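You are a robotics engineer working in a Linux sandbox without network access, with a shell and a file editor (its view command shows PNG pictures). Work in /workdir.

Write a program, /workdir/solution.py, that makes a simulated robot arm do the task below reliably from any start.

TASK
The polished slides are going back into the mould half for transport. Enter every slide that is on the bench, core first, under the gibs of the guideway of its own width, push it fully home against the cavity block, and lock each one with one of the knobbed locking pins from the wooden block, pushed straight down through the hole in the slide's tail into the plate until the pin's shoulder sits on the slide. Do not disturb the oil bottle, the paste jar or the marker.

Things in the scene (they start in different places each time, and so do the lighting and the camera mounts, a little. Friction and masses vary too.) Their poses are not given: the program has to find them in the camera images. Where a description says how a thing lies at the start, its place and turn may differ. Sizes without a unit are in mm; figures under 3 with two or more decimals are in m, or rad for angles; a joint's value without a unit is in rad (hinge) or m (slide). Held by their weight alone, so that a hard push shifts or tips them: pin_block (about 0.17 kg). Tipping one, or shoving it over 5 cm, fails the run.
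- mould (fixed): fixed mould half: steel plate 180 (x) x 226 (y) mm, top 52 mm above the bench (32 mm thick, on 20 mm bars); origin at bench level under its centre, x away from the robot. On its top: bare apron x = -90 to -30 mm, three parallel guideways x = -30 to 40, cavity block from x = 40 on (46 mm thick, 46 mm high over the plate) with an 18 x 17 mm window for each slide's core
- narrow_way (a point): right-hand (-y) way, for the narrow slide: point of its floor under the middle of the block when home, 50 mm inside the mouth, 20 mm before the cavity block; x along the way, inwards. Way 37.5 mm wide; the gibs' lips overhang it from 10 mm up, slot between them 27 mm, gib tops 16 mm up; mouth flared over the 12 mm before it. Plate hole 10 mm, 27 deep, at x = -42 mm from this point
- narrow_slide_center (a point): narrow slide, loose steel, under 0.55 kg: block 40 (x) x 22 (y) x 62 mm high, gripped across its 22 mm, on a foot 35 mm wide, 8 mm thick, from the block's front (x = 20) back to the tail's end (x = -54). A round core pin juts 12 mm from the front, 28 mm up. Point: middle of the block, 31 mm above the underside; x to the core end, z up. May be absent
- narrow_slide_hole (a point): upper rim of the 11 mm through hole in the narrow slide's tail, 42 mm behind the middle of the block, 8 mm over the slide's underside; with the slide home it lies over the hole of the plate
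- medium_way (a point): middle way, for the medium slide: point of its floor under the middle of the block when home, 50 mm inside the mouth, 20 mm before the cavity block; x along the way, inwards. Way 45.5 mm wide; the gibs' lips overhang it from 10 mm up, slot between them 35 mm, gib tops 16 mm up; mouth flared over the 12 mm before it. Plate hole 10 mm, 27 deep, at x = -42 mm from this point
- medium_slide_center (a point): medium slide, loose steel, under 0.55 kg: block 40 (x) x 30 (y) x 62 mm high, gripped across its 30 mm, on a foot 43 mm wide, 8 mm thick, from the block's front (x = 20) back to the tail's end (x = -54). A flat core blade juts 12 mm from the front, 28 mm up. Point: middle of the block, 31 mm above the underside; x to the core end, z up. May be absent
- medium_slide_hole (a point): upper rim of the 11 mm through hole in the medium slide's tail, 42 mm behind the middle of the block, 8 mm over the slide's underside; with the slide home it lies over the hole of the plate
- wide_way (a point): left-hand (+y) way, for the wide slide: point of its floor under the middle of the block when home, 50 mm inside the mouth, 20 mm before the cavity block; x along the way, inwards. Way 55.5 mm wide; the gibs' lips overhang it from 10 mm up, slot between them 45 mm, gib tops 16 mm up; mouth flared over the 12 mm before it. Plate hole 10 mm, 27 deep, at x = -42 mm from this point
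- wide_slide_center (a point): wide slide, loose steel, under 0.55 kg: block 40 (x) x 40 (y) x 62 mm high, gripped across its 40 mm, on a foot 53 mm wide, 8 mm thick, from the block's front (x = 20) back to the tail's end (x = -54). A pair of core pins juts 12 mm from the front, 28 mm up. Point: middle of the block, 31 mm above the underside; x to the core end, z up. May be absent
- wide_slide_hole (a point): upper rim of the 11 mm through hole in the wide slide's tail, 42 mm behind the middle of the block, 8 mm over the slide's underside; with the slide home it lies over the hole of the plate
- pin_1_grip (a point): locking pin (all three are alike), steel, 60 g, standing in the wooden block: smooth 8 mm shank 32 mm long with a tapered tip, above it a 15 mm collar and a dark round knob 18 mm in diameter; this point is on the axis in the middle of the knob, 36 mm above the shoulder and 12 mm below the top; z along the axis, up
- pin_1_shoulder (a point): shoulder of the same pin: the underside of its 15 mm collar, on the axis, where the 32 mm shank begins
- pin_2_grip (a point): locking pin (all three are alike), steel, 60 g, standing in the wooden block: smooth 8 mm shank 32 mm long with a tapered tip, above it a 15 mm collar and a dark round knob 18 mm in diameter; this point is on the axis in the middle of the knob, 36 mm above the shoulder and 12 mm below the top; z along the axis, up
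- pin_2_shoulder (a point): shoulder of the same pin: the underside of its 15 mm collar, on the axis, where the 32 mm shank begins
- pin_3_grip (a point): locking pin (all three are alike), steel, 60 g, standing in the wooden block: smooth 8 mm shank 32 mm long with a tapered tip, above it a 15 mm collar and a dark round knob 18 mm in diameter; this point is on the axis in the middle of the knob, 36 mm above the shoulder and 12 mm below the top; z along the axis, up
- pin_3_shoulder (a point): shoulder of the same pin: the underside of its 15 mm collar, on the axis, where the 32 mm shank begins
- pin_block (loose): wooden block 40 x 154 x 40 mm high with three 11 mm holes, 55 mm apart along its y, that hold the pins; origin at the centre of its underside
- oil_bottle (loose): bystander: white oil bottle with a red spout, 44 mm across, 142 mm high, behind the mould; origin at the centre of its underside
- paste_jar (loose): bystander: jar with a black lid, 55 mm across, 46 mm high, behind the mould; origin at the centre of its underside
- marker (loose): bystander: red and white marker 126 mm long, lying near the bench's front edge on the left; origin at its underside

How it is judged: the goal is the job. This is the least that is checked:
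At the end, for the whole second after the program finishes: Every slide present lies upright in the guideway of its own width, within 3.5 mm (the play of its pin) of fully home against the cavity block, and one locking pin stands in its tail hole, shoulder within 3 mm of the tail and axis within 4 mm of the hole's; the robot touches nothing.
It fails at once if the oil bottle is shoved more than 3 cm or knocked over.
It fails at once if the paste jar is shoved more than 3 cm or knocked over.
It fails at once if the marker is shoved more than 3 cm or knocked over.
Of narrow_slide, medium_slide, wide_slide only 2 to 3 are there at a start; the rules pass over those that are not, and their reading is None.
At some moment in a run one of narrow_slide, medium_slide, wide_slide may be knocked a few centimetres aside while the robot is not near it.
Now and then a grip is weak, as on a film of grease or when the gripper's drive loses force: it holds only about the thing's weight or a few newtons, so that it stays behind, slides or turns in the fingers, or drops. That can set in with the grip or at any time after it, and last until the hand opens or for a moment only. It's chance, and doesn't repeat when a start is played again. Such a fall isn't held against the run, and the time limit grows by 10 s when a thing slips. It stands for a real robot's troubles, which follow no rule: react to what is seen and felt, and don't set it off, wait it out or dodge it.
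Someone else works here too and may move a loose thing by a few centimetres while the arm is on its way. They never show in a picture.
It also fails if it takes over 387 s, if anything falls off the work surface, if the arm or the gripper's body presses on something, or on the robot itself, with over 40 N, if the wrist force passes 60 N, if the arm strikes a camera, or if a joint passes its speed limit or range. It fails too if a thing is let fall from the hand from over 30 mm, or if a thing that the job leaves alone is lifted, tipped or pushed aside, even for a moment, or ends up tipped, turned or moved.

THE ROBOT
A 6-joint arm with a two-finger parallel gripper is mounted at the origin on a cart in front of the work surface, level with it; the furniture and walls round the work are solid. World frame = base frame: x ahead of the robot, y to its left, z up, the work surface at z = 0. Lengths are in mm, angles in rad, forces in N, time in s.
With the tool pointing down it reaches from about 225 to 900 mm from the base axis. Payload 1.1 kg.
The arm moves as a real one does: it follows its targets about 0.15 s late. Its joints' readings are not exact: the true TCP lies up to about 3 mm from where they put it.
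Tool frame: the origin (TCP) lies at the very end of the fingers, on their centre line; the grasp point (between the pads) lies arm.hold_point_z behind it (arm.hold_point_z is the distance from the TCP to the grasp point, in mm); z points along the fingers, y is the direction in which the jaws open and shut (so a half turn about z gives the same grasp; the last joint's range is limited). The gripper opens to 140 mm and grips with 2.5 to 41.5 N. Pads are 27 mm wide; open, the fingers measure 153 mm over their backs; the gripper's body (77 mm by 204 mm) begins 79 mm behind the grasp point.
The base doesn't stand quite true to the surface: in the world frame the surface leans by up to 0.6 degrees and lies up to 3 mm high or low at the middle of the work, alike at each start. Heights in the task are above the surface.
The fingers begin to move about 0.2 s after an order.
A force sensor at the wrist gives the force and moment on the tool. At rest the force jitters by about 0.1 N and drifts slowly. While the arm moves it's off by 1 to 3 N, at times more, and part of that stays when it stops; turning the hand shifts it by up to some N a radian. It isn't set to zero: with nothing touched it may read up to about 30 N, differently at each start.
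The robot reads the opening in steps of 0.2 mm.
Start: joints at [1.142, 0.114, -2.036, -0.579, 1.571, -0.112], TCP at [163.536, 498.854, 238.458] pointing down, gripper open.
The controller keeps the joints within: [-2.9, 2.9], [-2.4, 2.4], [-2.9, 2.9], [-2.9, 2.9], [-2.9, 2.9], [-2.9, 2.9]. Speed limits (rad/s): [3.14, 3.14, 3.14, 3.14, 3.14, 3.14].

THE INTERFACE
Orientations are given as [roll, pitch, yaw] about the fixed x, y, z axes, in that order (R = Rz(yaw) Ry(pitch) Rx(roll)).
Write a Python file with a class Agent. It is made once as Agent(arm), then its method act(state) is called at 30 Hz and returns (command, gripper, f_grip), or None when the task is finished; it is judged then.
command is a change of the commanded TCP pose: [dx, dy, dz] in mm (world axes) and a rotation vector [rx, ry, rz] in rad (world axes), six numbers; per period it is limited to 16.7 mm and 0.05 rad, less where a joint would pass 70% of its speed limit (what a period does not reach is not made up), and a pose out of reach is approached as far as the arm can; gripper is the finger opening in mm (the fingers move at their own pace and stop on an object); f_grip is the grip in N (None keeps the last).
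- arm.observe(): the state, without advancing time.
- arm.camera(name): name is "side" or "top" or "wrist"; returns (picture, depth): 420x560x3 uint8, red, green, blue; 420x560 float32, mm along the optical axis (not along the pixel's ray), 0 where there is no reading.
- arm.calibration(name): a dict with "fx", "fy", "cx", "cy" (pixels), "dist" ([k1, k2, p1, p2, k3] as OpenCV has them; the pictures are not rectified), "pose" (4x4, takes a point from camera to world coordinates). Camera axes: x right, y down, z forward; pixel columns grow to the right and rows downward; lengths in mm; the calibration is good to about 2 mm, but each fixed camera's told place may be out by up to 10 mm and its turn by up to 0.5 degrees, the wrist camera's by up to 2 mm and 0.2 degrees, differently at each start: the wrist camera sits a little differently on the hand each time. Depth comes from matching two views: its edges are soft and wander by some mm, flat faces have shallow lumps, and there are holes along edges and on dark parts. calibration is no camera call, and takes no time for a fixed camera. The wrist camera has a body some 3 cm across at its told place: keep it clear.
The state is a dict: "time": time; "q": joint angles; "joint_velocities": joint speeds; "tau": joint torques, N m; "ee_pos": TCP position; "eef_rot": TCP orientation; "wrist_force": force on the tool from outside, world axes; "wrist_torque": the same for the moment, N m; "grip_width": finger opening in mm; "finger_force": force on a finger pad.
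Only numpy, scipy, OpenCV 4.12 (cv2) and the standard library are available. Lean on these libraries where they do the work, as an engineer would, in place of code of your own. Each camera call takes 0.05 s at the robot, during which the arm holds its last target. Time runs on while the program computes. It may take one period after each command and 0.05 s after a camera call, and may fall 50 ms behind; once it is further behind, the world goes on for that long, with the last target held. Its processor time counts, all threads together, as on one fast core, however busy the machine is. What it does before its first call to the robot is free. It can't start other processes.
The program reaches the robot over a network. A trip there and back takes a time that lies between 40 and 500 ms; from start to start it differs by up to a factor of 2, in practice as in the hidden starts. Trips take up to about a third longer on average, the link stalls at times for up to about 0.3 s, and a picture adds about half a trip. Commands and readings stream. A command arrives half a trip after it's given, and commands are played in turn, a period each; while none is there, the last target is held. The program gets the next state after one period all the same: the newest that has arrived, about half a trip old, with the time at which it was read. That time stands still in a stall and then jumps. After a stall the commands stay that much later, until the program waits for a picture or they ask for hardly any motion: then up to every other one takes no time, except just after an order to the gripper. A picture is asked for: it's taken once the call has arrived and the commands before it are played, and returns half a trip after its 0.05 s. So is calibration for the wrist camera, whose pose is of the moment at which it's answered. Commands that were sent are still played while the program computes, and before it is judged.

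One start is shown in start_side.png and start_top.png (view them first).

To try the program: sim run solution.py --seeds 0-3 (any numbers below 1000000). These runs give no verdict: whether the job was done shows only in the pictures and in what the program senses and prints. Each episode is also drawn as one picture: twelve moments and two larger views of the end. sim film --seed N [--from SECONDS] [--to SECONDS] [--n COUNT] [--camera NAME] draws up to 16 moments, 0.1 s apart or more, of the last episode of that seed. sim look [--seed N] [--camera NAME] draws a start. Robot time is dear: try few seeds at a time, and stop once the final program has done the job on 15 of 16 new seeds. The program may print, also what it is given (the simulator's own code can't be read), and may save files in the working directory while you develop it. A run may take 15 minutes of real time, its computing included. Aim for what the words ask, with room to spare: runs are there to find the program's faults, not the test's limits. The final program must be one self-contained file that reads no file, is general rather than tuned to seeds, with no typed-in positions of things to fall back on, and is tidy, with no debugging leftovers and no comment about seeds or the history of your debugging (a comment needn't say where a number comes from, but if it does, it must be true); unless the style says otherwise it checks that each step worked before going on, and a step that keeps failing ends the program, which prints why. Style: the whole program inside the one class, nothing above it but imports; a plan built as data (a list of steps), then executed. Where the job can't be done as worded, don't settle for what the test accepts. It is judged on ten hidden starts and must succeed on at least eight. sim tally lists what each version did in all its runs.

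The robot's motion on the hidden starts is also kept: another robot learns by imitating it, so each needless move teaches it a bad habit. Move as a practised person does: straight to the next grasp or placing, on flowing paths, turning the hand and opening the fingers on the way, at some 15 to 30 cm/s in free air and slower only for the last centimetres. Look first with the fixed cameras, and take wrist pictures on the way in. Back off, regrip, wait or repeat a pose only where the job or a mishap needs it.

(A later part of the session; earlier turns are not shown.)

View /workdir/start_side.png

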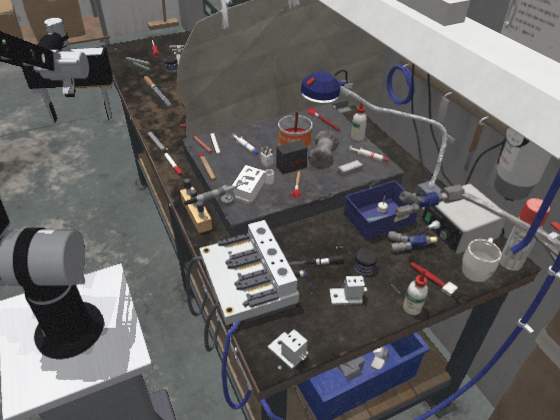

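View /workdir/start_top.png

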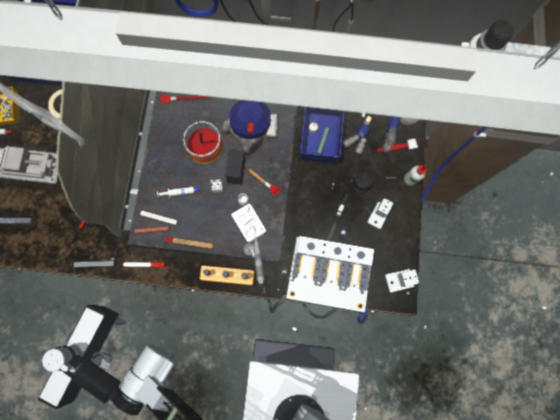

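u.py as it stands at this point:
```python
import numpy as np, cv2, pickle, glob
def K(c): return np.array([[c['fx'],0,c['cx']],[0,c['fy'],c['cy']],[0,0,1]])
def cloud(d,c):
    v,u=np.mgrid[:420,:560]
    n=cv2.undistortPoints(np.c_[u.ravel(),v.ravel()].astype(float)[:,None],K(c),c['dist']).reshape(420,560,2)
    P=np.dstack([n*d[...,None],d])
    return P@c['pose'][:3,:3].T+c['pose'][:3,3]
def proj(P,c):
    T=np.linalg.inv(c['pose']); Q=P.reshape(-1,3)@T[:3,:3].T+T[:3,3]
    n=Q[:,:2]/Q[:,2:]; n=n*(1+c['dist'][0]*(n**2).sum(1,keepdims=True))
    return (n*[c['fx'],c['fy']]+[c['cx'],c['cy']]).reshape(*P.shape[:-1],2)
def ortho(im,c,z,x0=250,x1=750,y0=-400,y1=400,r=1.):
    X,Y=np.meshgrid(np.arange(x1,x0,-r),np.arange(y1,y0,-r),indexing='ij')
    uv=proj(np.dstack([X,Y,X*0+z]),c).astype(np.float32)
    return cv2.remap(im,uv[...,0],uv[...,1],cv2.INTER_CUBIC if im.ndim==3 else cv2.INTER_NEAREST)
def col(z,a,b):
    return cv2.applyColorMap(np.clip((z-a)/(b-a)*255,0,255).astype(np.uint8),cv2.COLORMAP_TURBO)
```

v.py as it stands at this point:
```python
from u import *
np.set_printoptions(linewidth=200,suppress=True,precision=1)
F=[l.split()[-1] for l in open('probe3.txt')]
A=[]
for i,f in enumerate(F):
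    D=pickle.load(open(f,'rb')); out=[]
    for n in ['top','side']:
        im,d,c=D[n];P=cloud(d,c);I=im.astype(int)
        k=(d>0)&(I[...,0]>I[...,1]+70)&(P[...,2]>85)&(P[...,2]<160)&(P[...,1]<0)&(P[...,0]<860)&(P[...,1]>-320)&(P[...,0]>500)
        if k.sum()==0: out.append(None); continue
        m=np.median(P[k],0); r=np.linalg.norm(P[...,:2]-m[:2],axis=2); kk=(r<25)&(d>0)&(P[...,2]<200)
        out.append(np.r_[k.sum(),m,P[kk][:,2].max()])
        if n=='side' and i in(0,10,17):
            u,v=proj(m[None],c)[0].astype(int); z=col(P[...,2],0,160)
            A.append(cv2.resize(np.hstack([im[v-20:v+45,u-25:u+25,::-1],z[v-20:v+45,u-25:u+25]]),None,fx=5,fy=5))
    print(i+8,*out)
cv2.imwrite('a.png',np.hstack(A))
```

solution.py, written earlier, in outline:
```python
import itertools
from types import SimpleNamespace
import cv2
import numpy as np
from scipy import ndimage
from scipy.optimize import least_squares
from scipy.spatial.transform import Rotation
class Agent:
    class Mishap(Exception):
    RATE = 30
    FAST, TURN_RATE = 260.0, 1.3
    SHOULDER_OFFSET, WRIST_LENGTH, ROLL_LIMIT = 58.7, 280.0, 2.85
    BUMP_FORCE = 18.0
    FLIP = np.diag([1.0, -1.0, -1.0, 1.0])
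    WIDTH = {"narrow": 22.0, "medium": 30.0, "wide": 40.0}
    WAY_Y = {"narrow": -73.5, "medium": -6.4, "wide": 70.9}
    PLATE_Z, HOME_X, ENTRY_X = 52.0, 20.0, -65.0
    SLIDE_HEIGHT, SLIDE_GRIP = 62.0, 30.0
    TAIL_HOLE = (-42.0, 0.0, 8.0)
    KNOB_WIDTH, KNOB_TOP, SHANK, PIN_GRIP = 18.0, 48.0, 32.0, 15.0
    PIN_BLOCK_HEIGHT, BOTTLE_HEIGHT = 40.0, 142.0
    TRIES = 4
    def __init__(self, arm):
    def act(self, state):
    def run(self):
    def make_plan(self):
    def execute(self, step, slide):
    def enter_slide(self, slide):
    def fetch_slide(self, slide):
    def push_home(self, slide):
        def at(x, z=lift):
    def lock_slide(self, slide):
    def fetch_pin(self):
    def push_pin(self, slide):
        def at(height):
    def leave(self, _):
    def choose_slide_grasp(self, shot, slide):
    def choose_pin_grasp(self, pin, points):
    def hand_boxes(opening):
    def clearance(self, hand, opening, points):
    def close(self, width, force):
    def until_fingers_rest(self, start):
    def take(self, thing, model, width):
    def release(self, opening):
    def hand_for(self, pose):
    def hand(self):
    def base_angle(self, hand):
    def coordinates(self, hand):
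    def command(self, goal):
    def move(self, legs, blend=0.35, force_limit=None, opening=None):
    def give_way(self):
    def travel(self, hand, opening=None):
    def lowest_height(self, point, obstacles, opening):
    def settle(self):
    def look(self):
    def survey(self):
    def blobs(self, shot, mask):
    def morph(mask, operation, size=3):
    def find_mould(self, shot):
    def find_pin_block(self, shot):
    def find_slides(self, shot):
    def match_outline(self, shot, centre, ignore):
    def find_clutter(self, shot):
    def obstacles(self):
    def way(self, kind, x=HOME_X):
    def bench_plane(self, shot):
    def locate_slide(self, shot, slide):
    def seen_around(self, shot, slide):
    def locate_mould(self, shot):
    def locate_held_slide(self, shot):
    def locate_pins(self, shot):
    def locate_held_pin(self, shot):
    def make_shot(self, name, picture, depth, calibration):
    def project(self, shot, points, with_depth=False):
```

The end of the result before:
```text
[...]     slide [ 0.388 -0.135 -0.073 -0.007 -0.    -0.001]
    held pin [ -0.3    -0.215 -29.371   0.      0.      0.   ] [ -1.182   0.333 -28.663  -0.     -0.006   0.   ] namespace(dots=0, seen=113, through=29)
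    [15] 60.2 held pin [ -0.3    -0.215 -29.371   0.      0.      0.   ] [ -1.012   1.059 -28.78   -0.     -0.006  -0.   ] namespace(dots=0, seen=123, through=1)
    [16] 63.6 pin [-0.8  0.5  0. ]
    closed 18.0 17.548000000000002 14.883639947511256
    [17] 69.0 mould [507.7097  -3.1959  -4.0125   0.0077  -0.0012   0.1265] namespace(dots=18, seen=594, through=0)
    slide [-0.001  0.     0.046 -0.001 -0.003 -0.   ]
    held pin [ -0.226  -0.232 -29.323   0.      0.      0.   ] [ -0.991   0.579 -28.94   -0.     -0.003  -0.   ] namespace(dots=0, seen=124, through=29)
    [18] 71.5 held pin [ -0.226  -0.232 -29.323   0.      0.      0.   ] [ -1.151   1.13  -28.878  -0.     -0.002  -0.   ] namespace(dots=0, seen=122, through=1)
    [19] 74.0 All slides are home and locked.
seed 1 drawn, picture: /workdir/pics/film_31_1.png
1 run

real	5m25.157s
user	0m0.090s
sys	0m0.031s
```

```bash
cd /workdir; cat > show.py <<'E'
from u import *
import sys
S,L=pickle.load(open(sys.argv[1],'rb'))
I=[]
for i in map(int,sys.argv[2].split(',')):
    s=S[i]; im=s['im'][...,::-1].copy(); cv2.putText(im,str(i),(5,20),0,.7,(0,255,0),2); I.append(im)
while len(I)%3: I.append(I[0]*0)
cv2.imwrite('a.png',np.vstack([np.hstack(I[i:i+3]) for i in range(0,len(I),3)]))
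E
cat > plot.py <<'E'
from u import *
import sys
S,L=pickle.load(open(sys.argv[1],'rb'))
t0,t1=(float(sys.argv[2]),float(sys.argv[3])) if len(sys.argv)>2 else (0,L[-1,0])
k=(L[:,0]>=t0)&(L[:,0]<=t1);L=L[k];t=L[:,0]
v=np.r_[0,np.linalg.norm(np.diff(L[:,1:4],axis=0),axis=1)*30]
rows=[('z cmd, z',np.c_[L[:,3],L[:,9]]),('speed',v[:,None]),('yaw',L[:,6:7]),('F',L[:,10:13]-L[0,10:13]),('grip',L[:,13:16])]
W=1800;O=np.full((200*len(rows),W,3),255,np.uint8)
for r,(n,Y) in enumerate(rows):
    lo,hi=Y.min(),Y.max()+1e-6
    for s in range(int(t0)+1,int(t1)+1,1 if t1-t0<40 else 5):
        x=int((s-t0)/(t1-t0)*W); cv2.line(O,(x,r*200),(x,r*200+200),(220,220,220)); cv2.putText(O,str(s),(x,r*200+198),0,.35,(0,0,0))
    for j in range(Y.shape[1]): cv2.polylines(O,[np.c_[(t-t0)/(t1-t0)*W,r*200+185-(Y[:,j]-lo)/(hi-lo)*170].astype(np.int32)],False,[(0,0,255),(0,160,0),(255,0,0)][j])
    cv2.putText(O,'%s %.1f..%.1f'%(n,lo,hi),(5,r*200+14),0,.5,(0,0,0))
cv2.imwrite('b.png',O)
E
python3 show.py d/r218130741.pk 1,2,3,8,9,10,11,12,19; python3 plot.py d/r218130741.pk
```

View /workdir/a.png

View /workdir/b.png

View /workdir/pics/film_31_1.png

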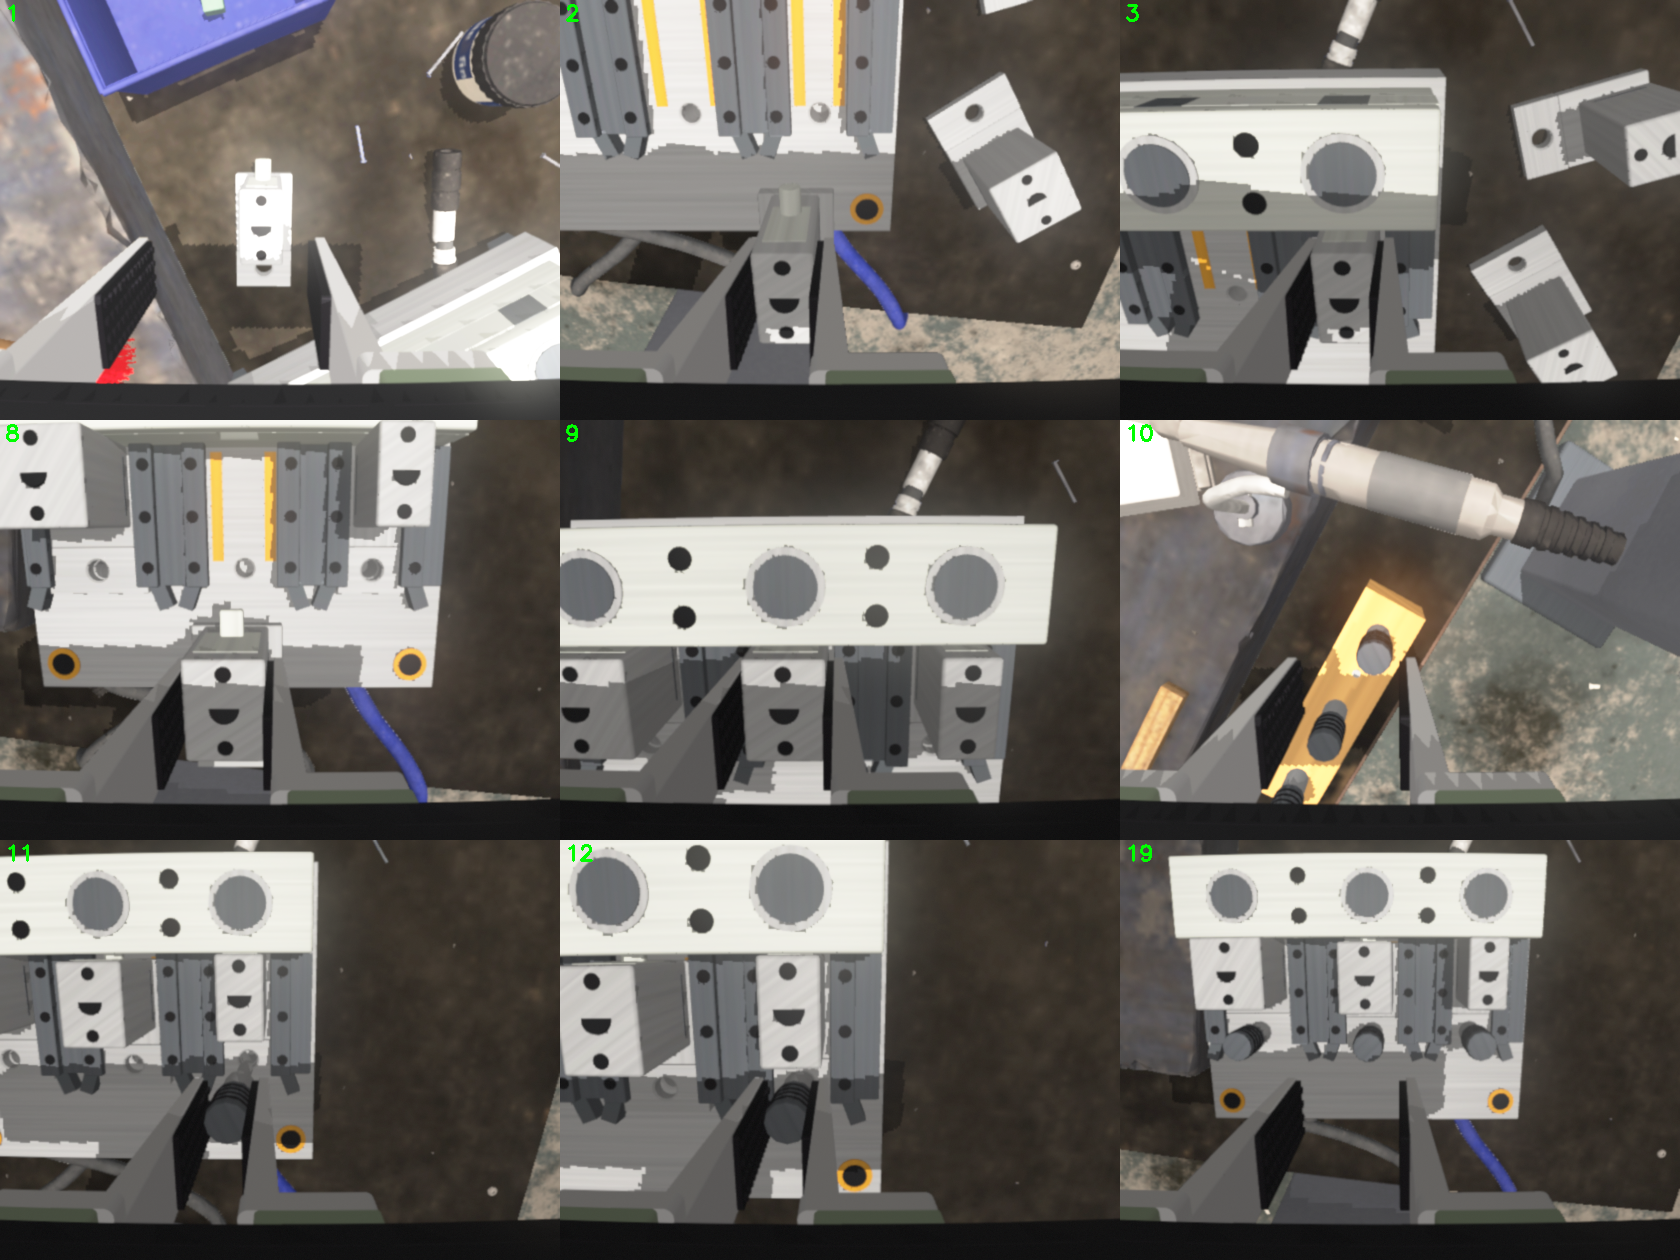

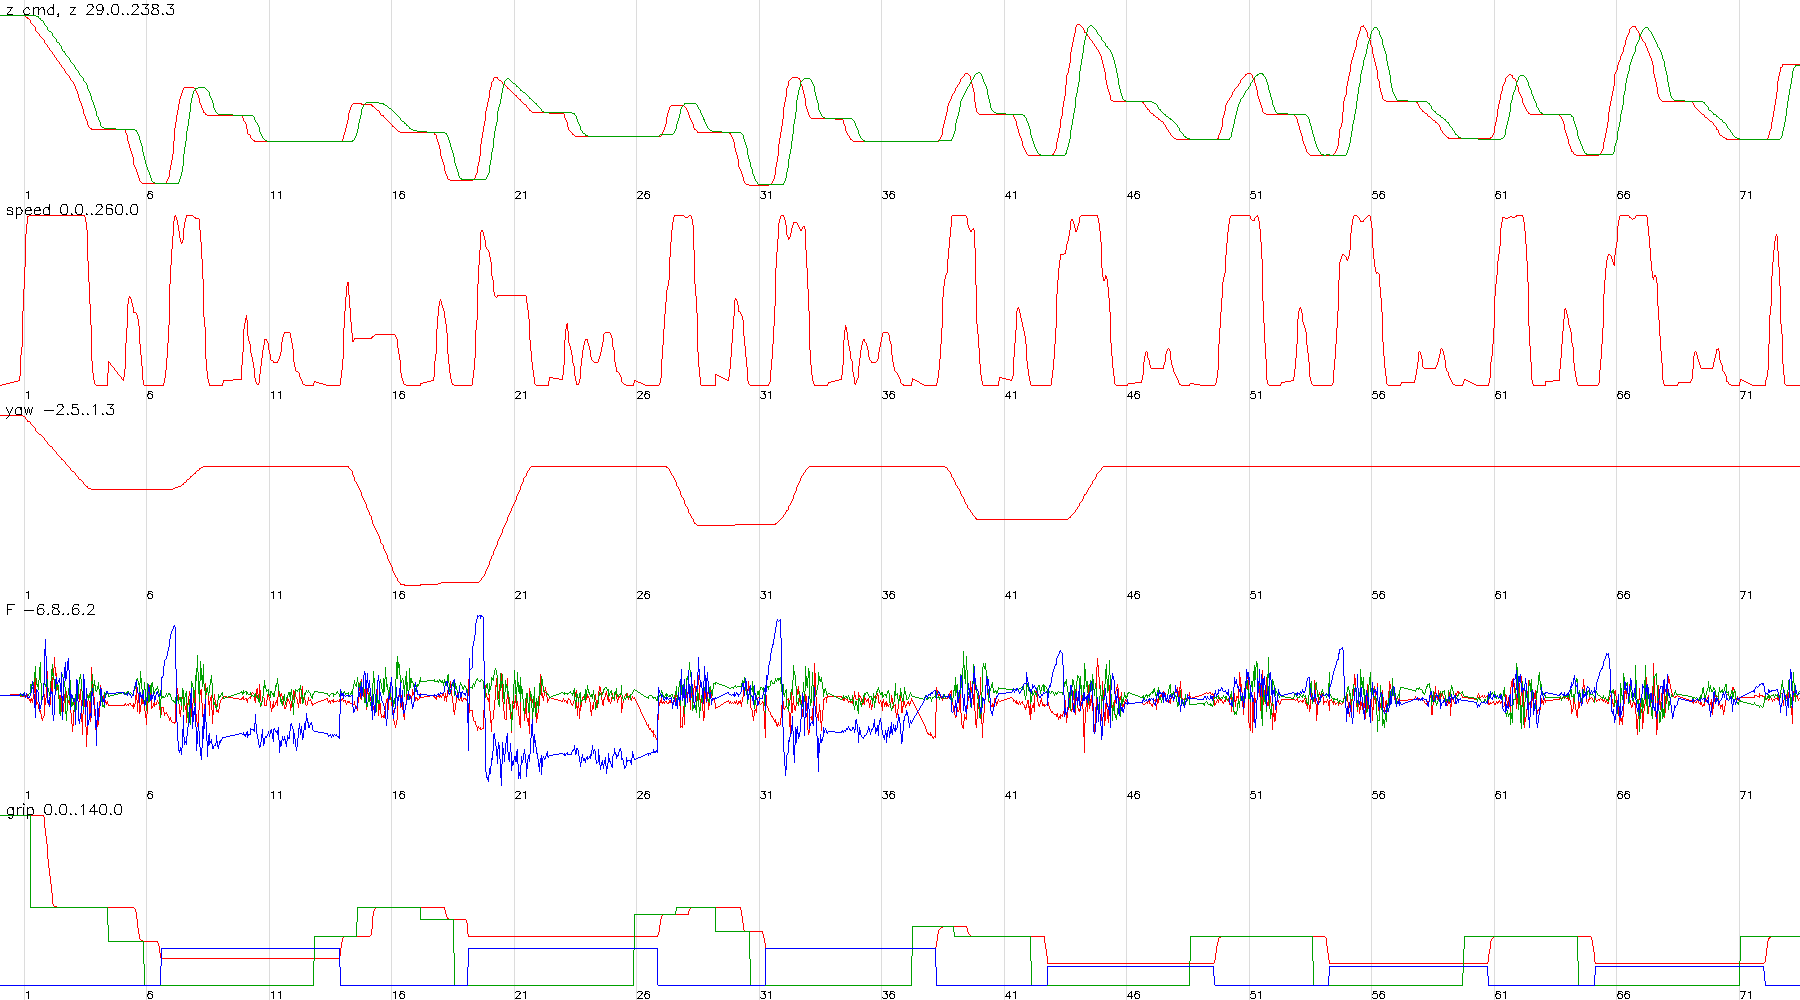

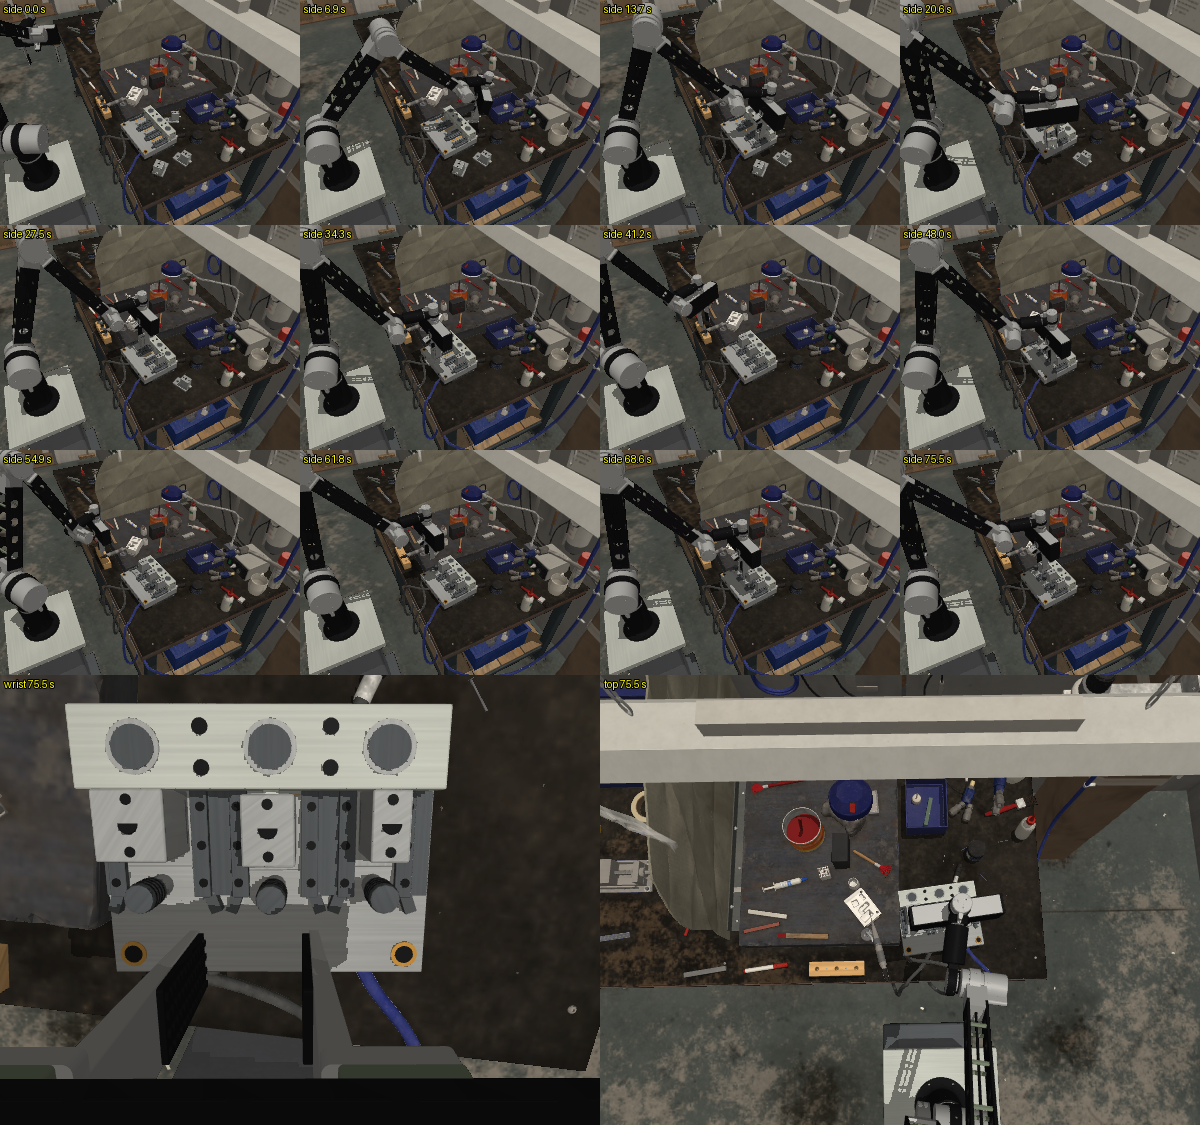

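```bash
cd /workdir; cat > off.py <<'E'
from u import *
from solution import Agent
from types import SimpleNamespace as NS
np.set_printoptions(linewidth=200,suppress=True,precision=2)
def load(f):
    S,L=pickle.load(open(f,'rb')); a=Agent(None); return a,S,L
def shot(a,s):
    h=a.make_shot(s['name'],s['im'],s['d'],s['c']); h.hand=s['hand']; a.state=s['st']; return h
E
cat > v.py <<'E'
from off import *
a,S,L=load('d/r218130741.pk')
O=[]
for i in (11,12,14):
    h=shot(a,S[i]); P=a.apply(np.linalg.inv(h.hand),h.cloud)
    z=col(P[...,2],-70,30); z[~h.valid]=0
    im=(255*(h.picture[...,::-1]/255.)**.6).astype(np.uint8)
    Q=P[h.valid]; Q=Q[(abs(Q[:,1]-1.9)<3)&(abs(Q[:,0])<35)&(Q[:,2]>-85)]
    pl=np.zeros((600,400,3),np.uint8); u=(200+Q[:,0]*5).astype(int); v=(150-Q[:,2]*5).astype(int); k=(v>=0)&(v<600); pl[v[k],u[k]]=255
    for x in(-9,-4,0,4,9): pl[::6,200+5*x]=(0,0,255)
    O.append(np.hstack([cv2.resize(np.hstack([im[195:315,190:270],z[195:315,190:270]]),None,fx=5,fy=5),pl]))
cv2.imwrite('a.png',np.vstack(O))
k=(L[:,0]>46.5)&(L[:,0]<50.5); print(np.c_[L[k][:,[0,3,9]],L[k][:,10:13]-L[k][0,10:13],L[k][:,13]][::3])
E
python3 v.py
```

View /workdir/a.png

```text
[[ 46.62 131.21 131.35   0.     0.     0.    17.55]
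 [ 46.7  129.23 131.31  -0.17  -0.06   0.2   17.55]
 [ 46.81 124.6  131.29  -0.01   0.23   0.18  17.55]
 [ 46.92 120.25 131.28   0.18   0.08   0.29  17.55]
 [ 47.02 117.38 131.22  -0.19   0.4    0.26  17.55]
 [ 47.11 114.87 130.54   0.27   0.42   0.16  17.55]
 [ 47.2  112.37 128.18  -0.52   0.12   0.23  17.55]
 [ 47.31 109.87 123.79   0.2    0.41   0.35  17.55]
 [ 47.41 107.37 119.76   0.68  -0.34   0.67  17.55]
 [ 47.51 104.74 116.85   0.86   0.28   0.59  17.55]
 [ 47.6  100.98 114.66   0.43   0.02   0.51  17.55]
 [ 47.71  95.65 112.05   0.22   0.44  -0.03  17.55]
 [ 47.78  90.8  110.19  -0.12   0.87   0.56  17.55]
 [ 47.9   87.87 107.26   0.29   0.2    0.25  17.55]
 [ 48.01  86.03 104.2    0.73   0.14   1.28  17.55]
 [ 48.11  85.09 100.2    0.59  -0.6    0.08  17.55]
 [ 48.21  84.94  95.01   1.58   0.52  -0.75  17.55]
 [ 48.31  84.94  90.54   0.19  -0.36  -0.22  17.55]
 [ 48.42  84.94  87.54   0.28  -0.07   0.06  17.55]
 [ 48.5   84.94  86.16   0.52   0.     0.27  17.55]
 [ 48.61  84.96  85.27   0.28  -0.51   0.26  17.55]
 [ 49.19  84.96  84.93   0.68  -0.5    0.38  17.55]
 [ 49.29  84.96  84.9    0.65  -0.38   0.44  17.55]
 [ 49.4   84.96  84.89   0.73  -0.47   0.29  17.55]
 [ 49.48  84.96  84.88   0.61  -0.67   0.12  17.55]
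 [ 49.59  84.96  84.85  -0.26   0.14   0.45  18.53]
 [ 49.69  85.68  84.76   0.2    0.05   0.69  33.78]
 [ 49.77  90.76  84.75   0.36  -0.06   0.93  38.87]
 [ 49.9  102.84  84.76   0.04  -0.07   1.03  39.85]
 [ 49.99 117.54  84.76   0.16   0.02   0.78  40.02]
 [ 50.08 128.24  84.76   0.22   0.12   0.74  40.02]
 [ 50.19 134.45  85.59  -0.14  -0.03  -0.01  40.02]
 [ 50.29 139.28  92.04  -0.74   0.27   0.11  40.02]
 [ 50.37 144.05 101.4   -0.69  -0.71   0.34  40.02]
 [ 50.48 148.82 116.54   0.44  -1.28   1.75  40.02]]
```

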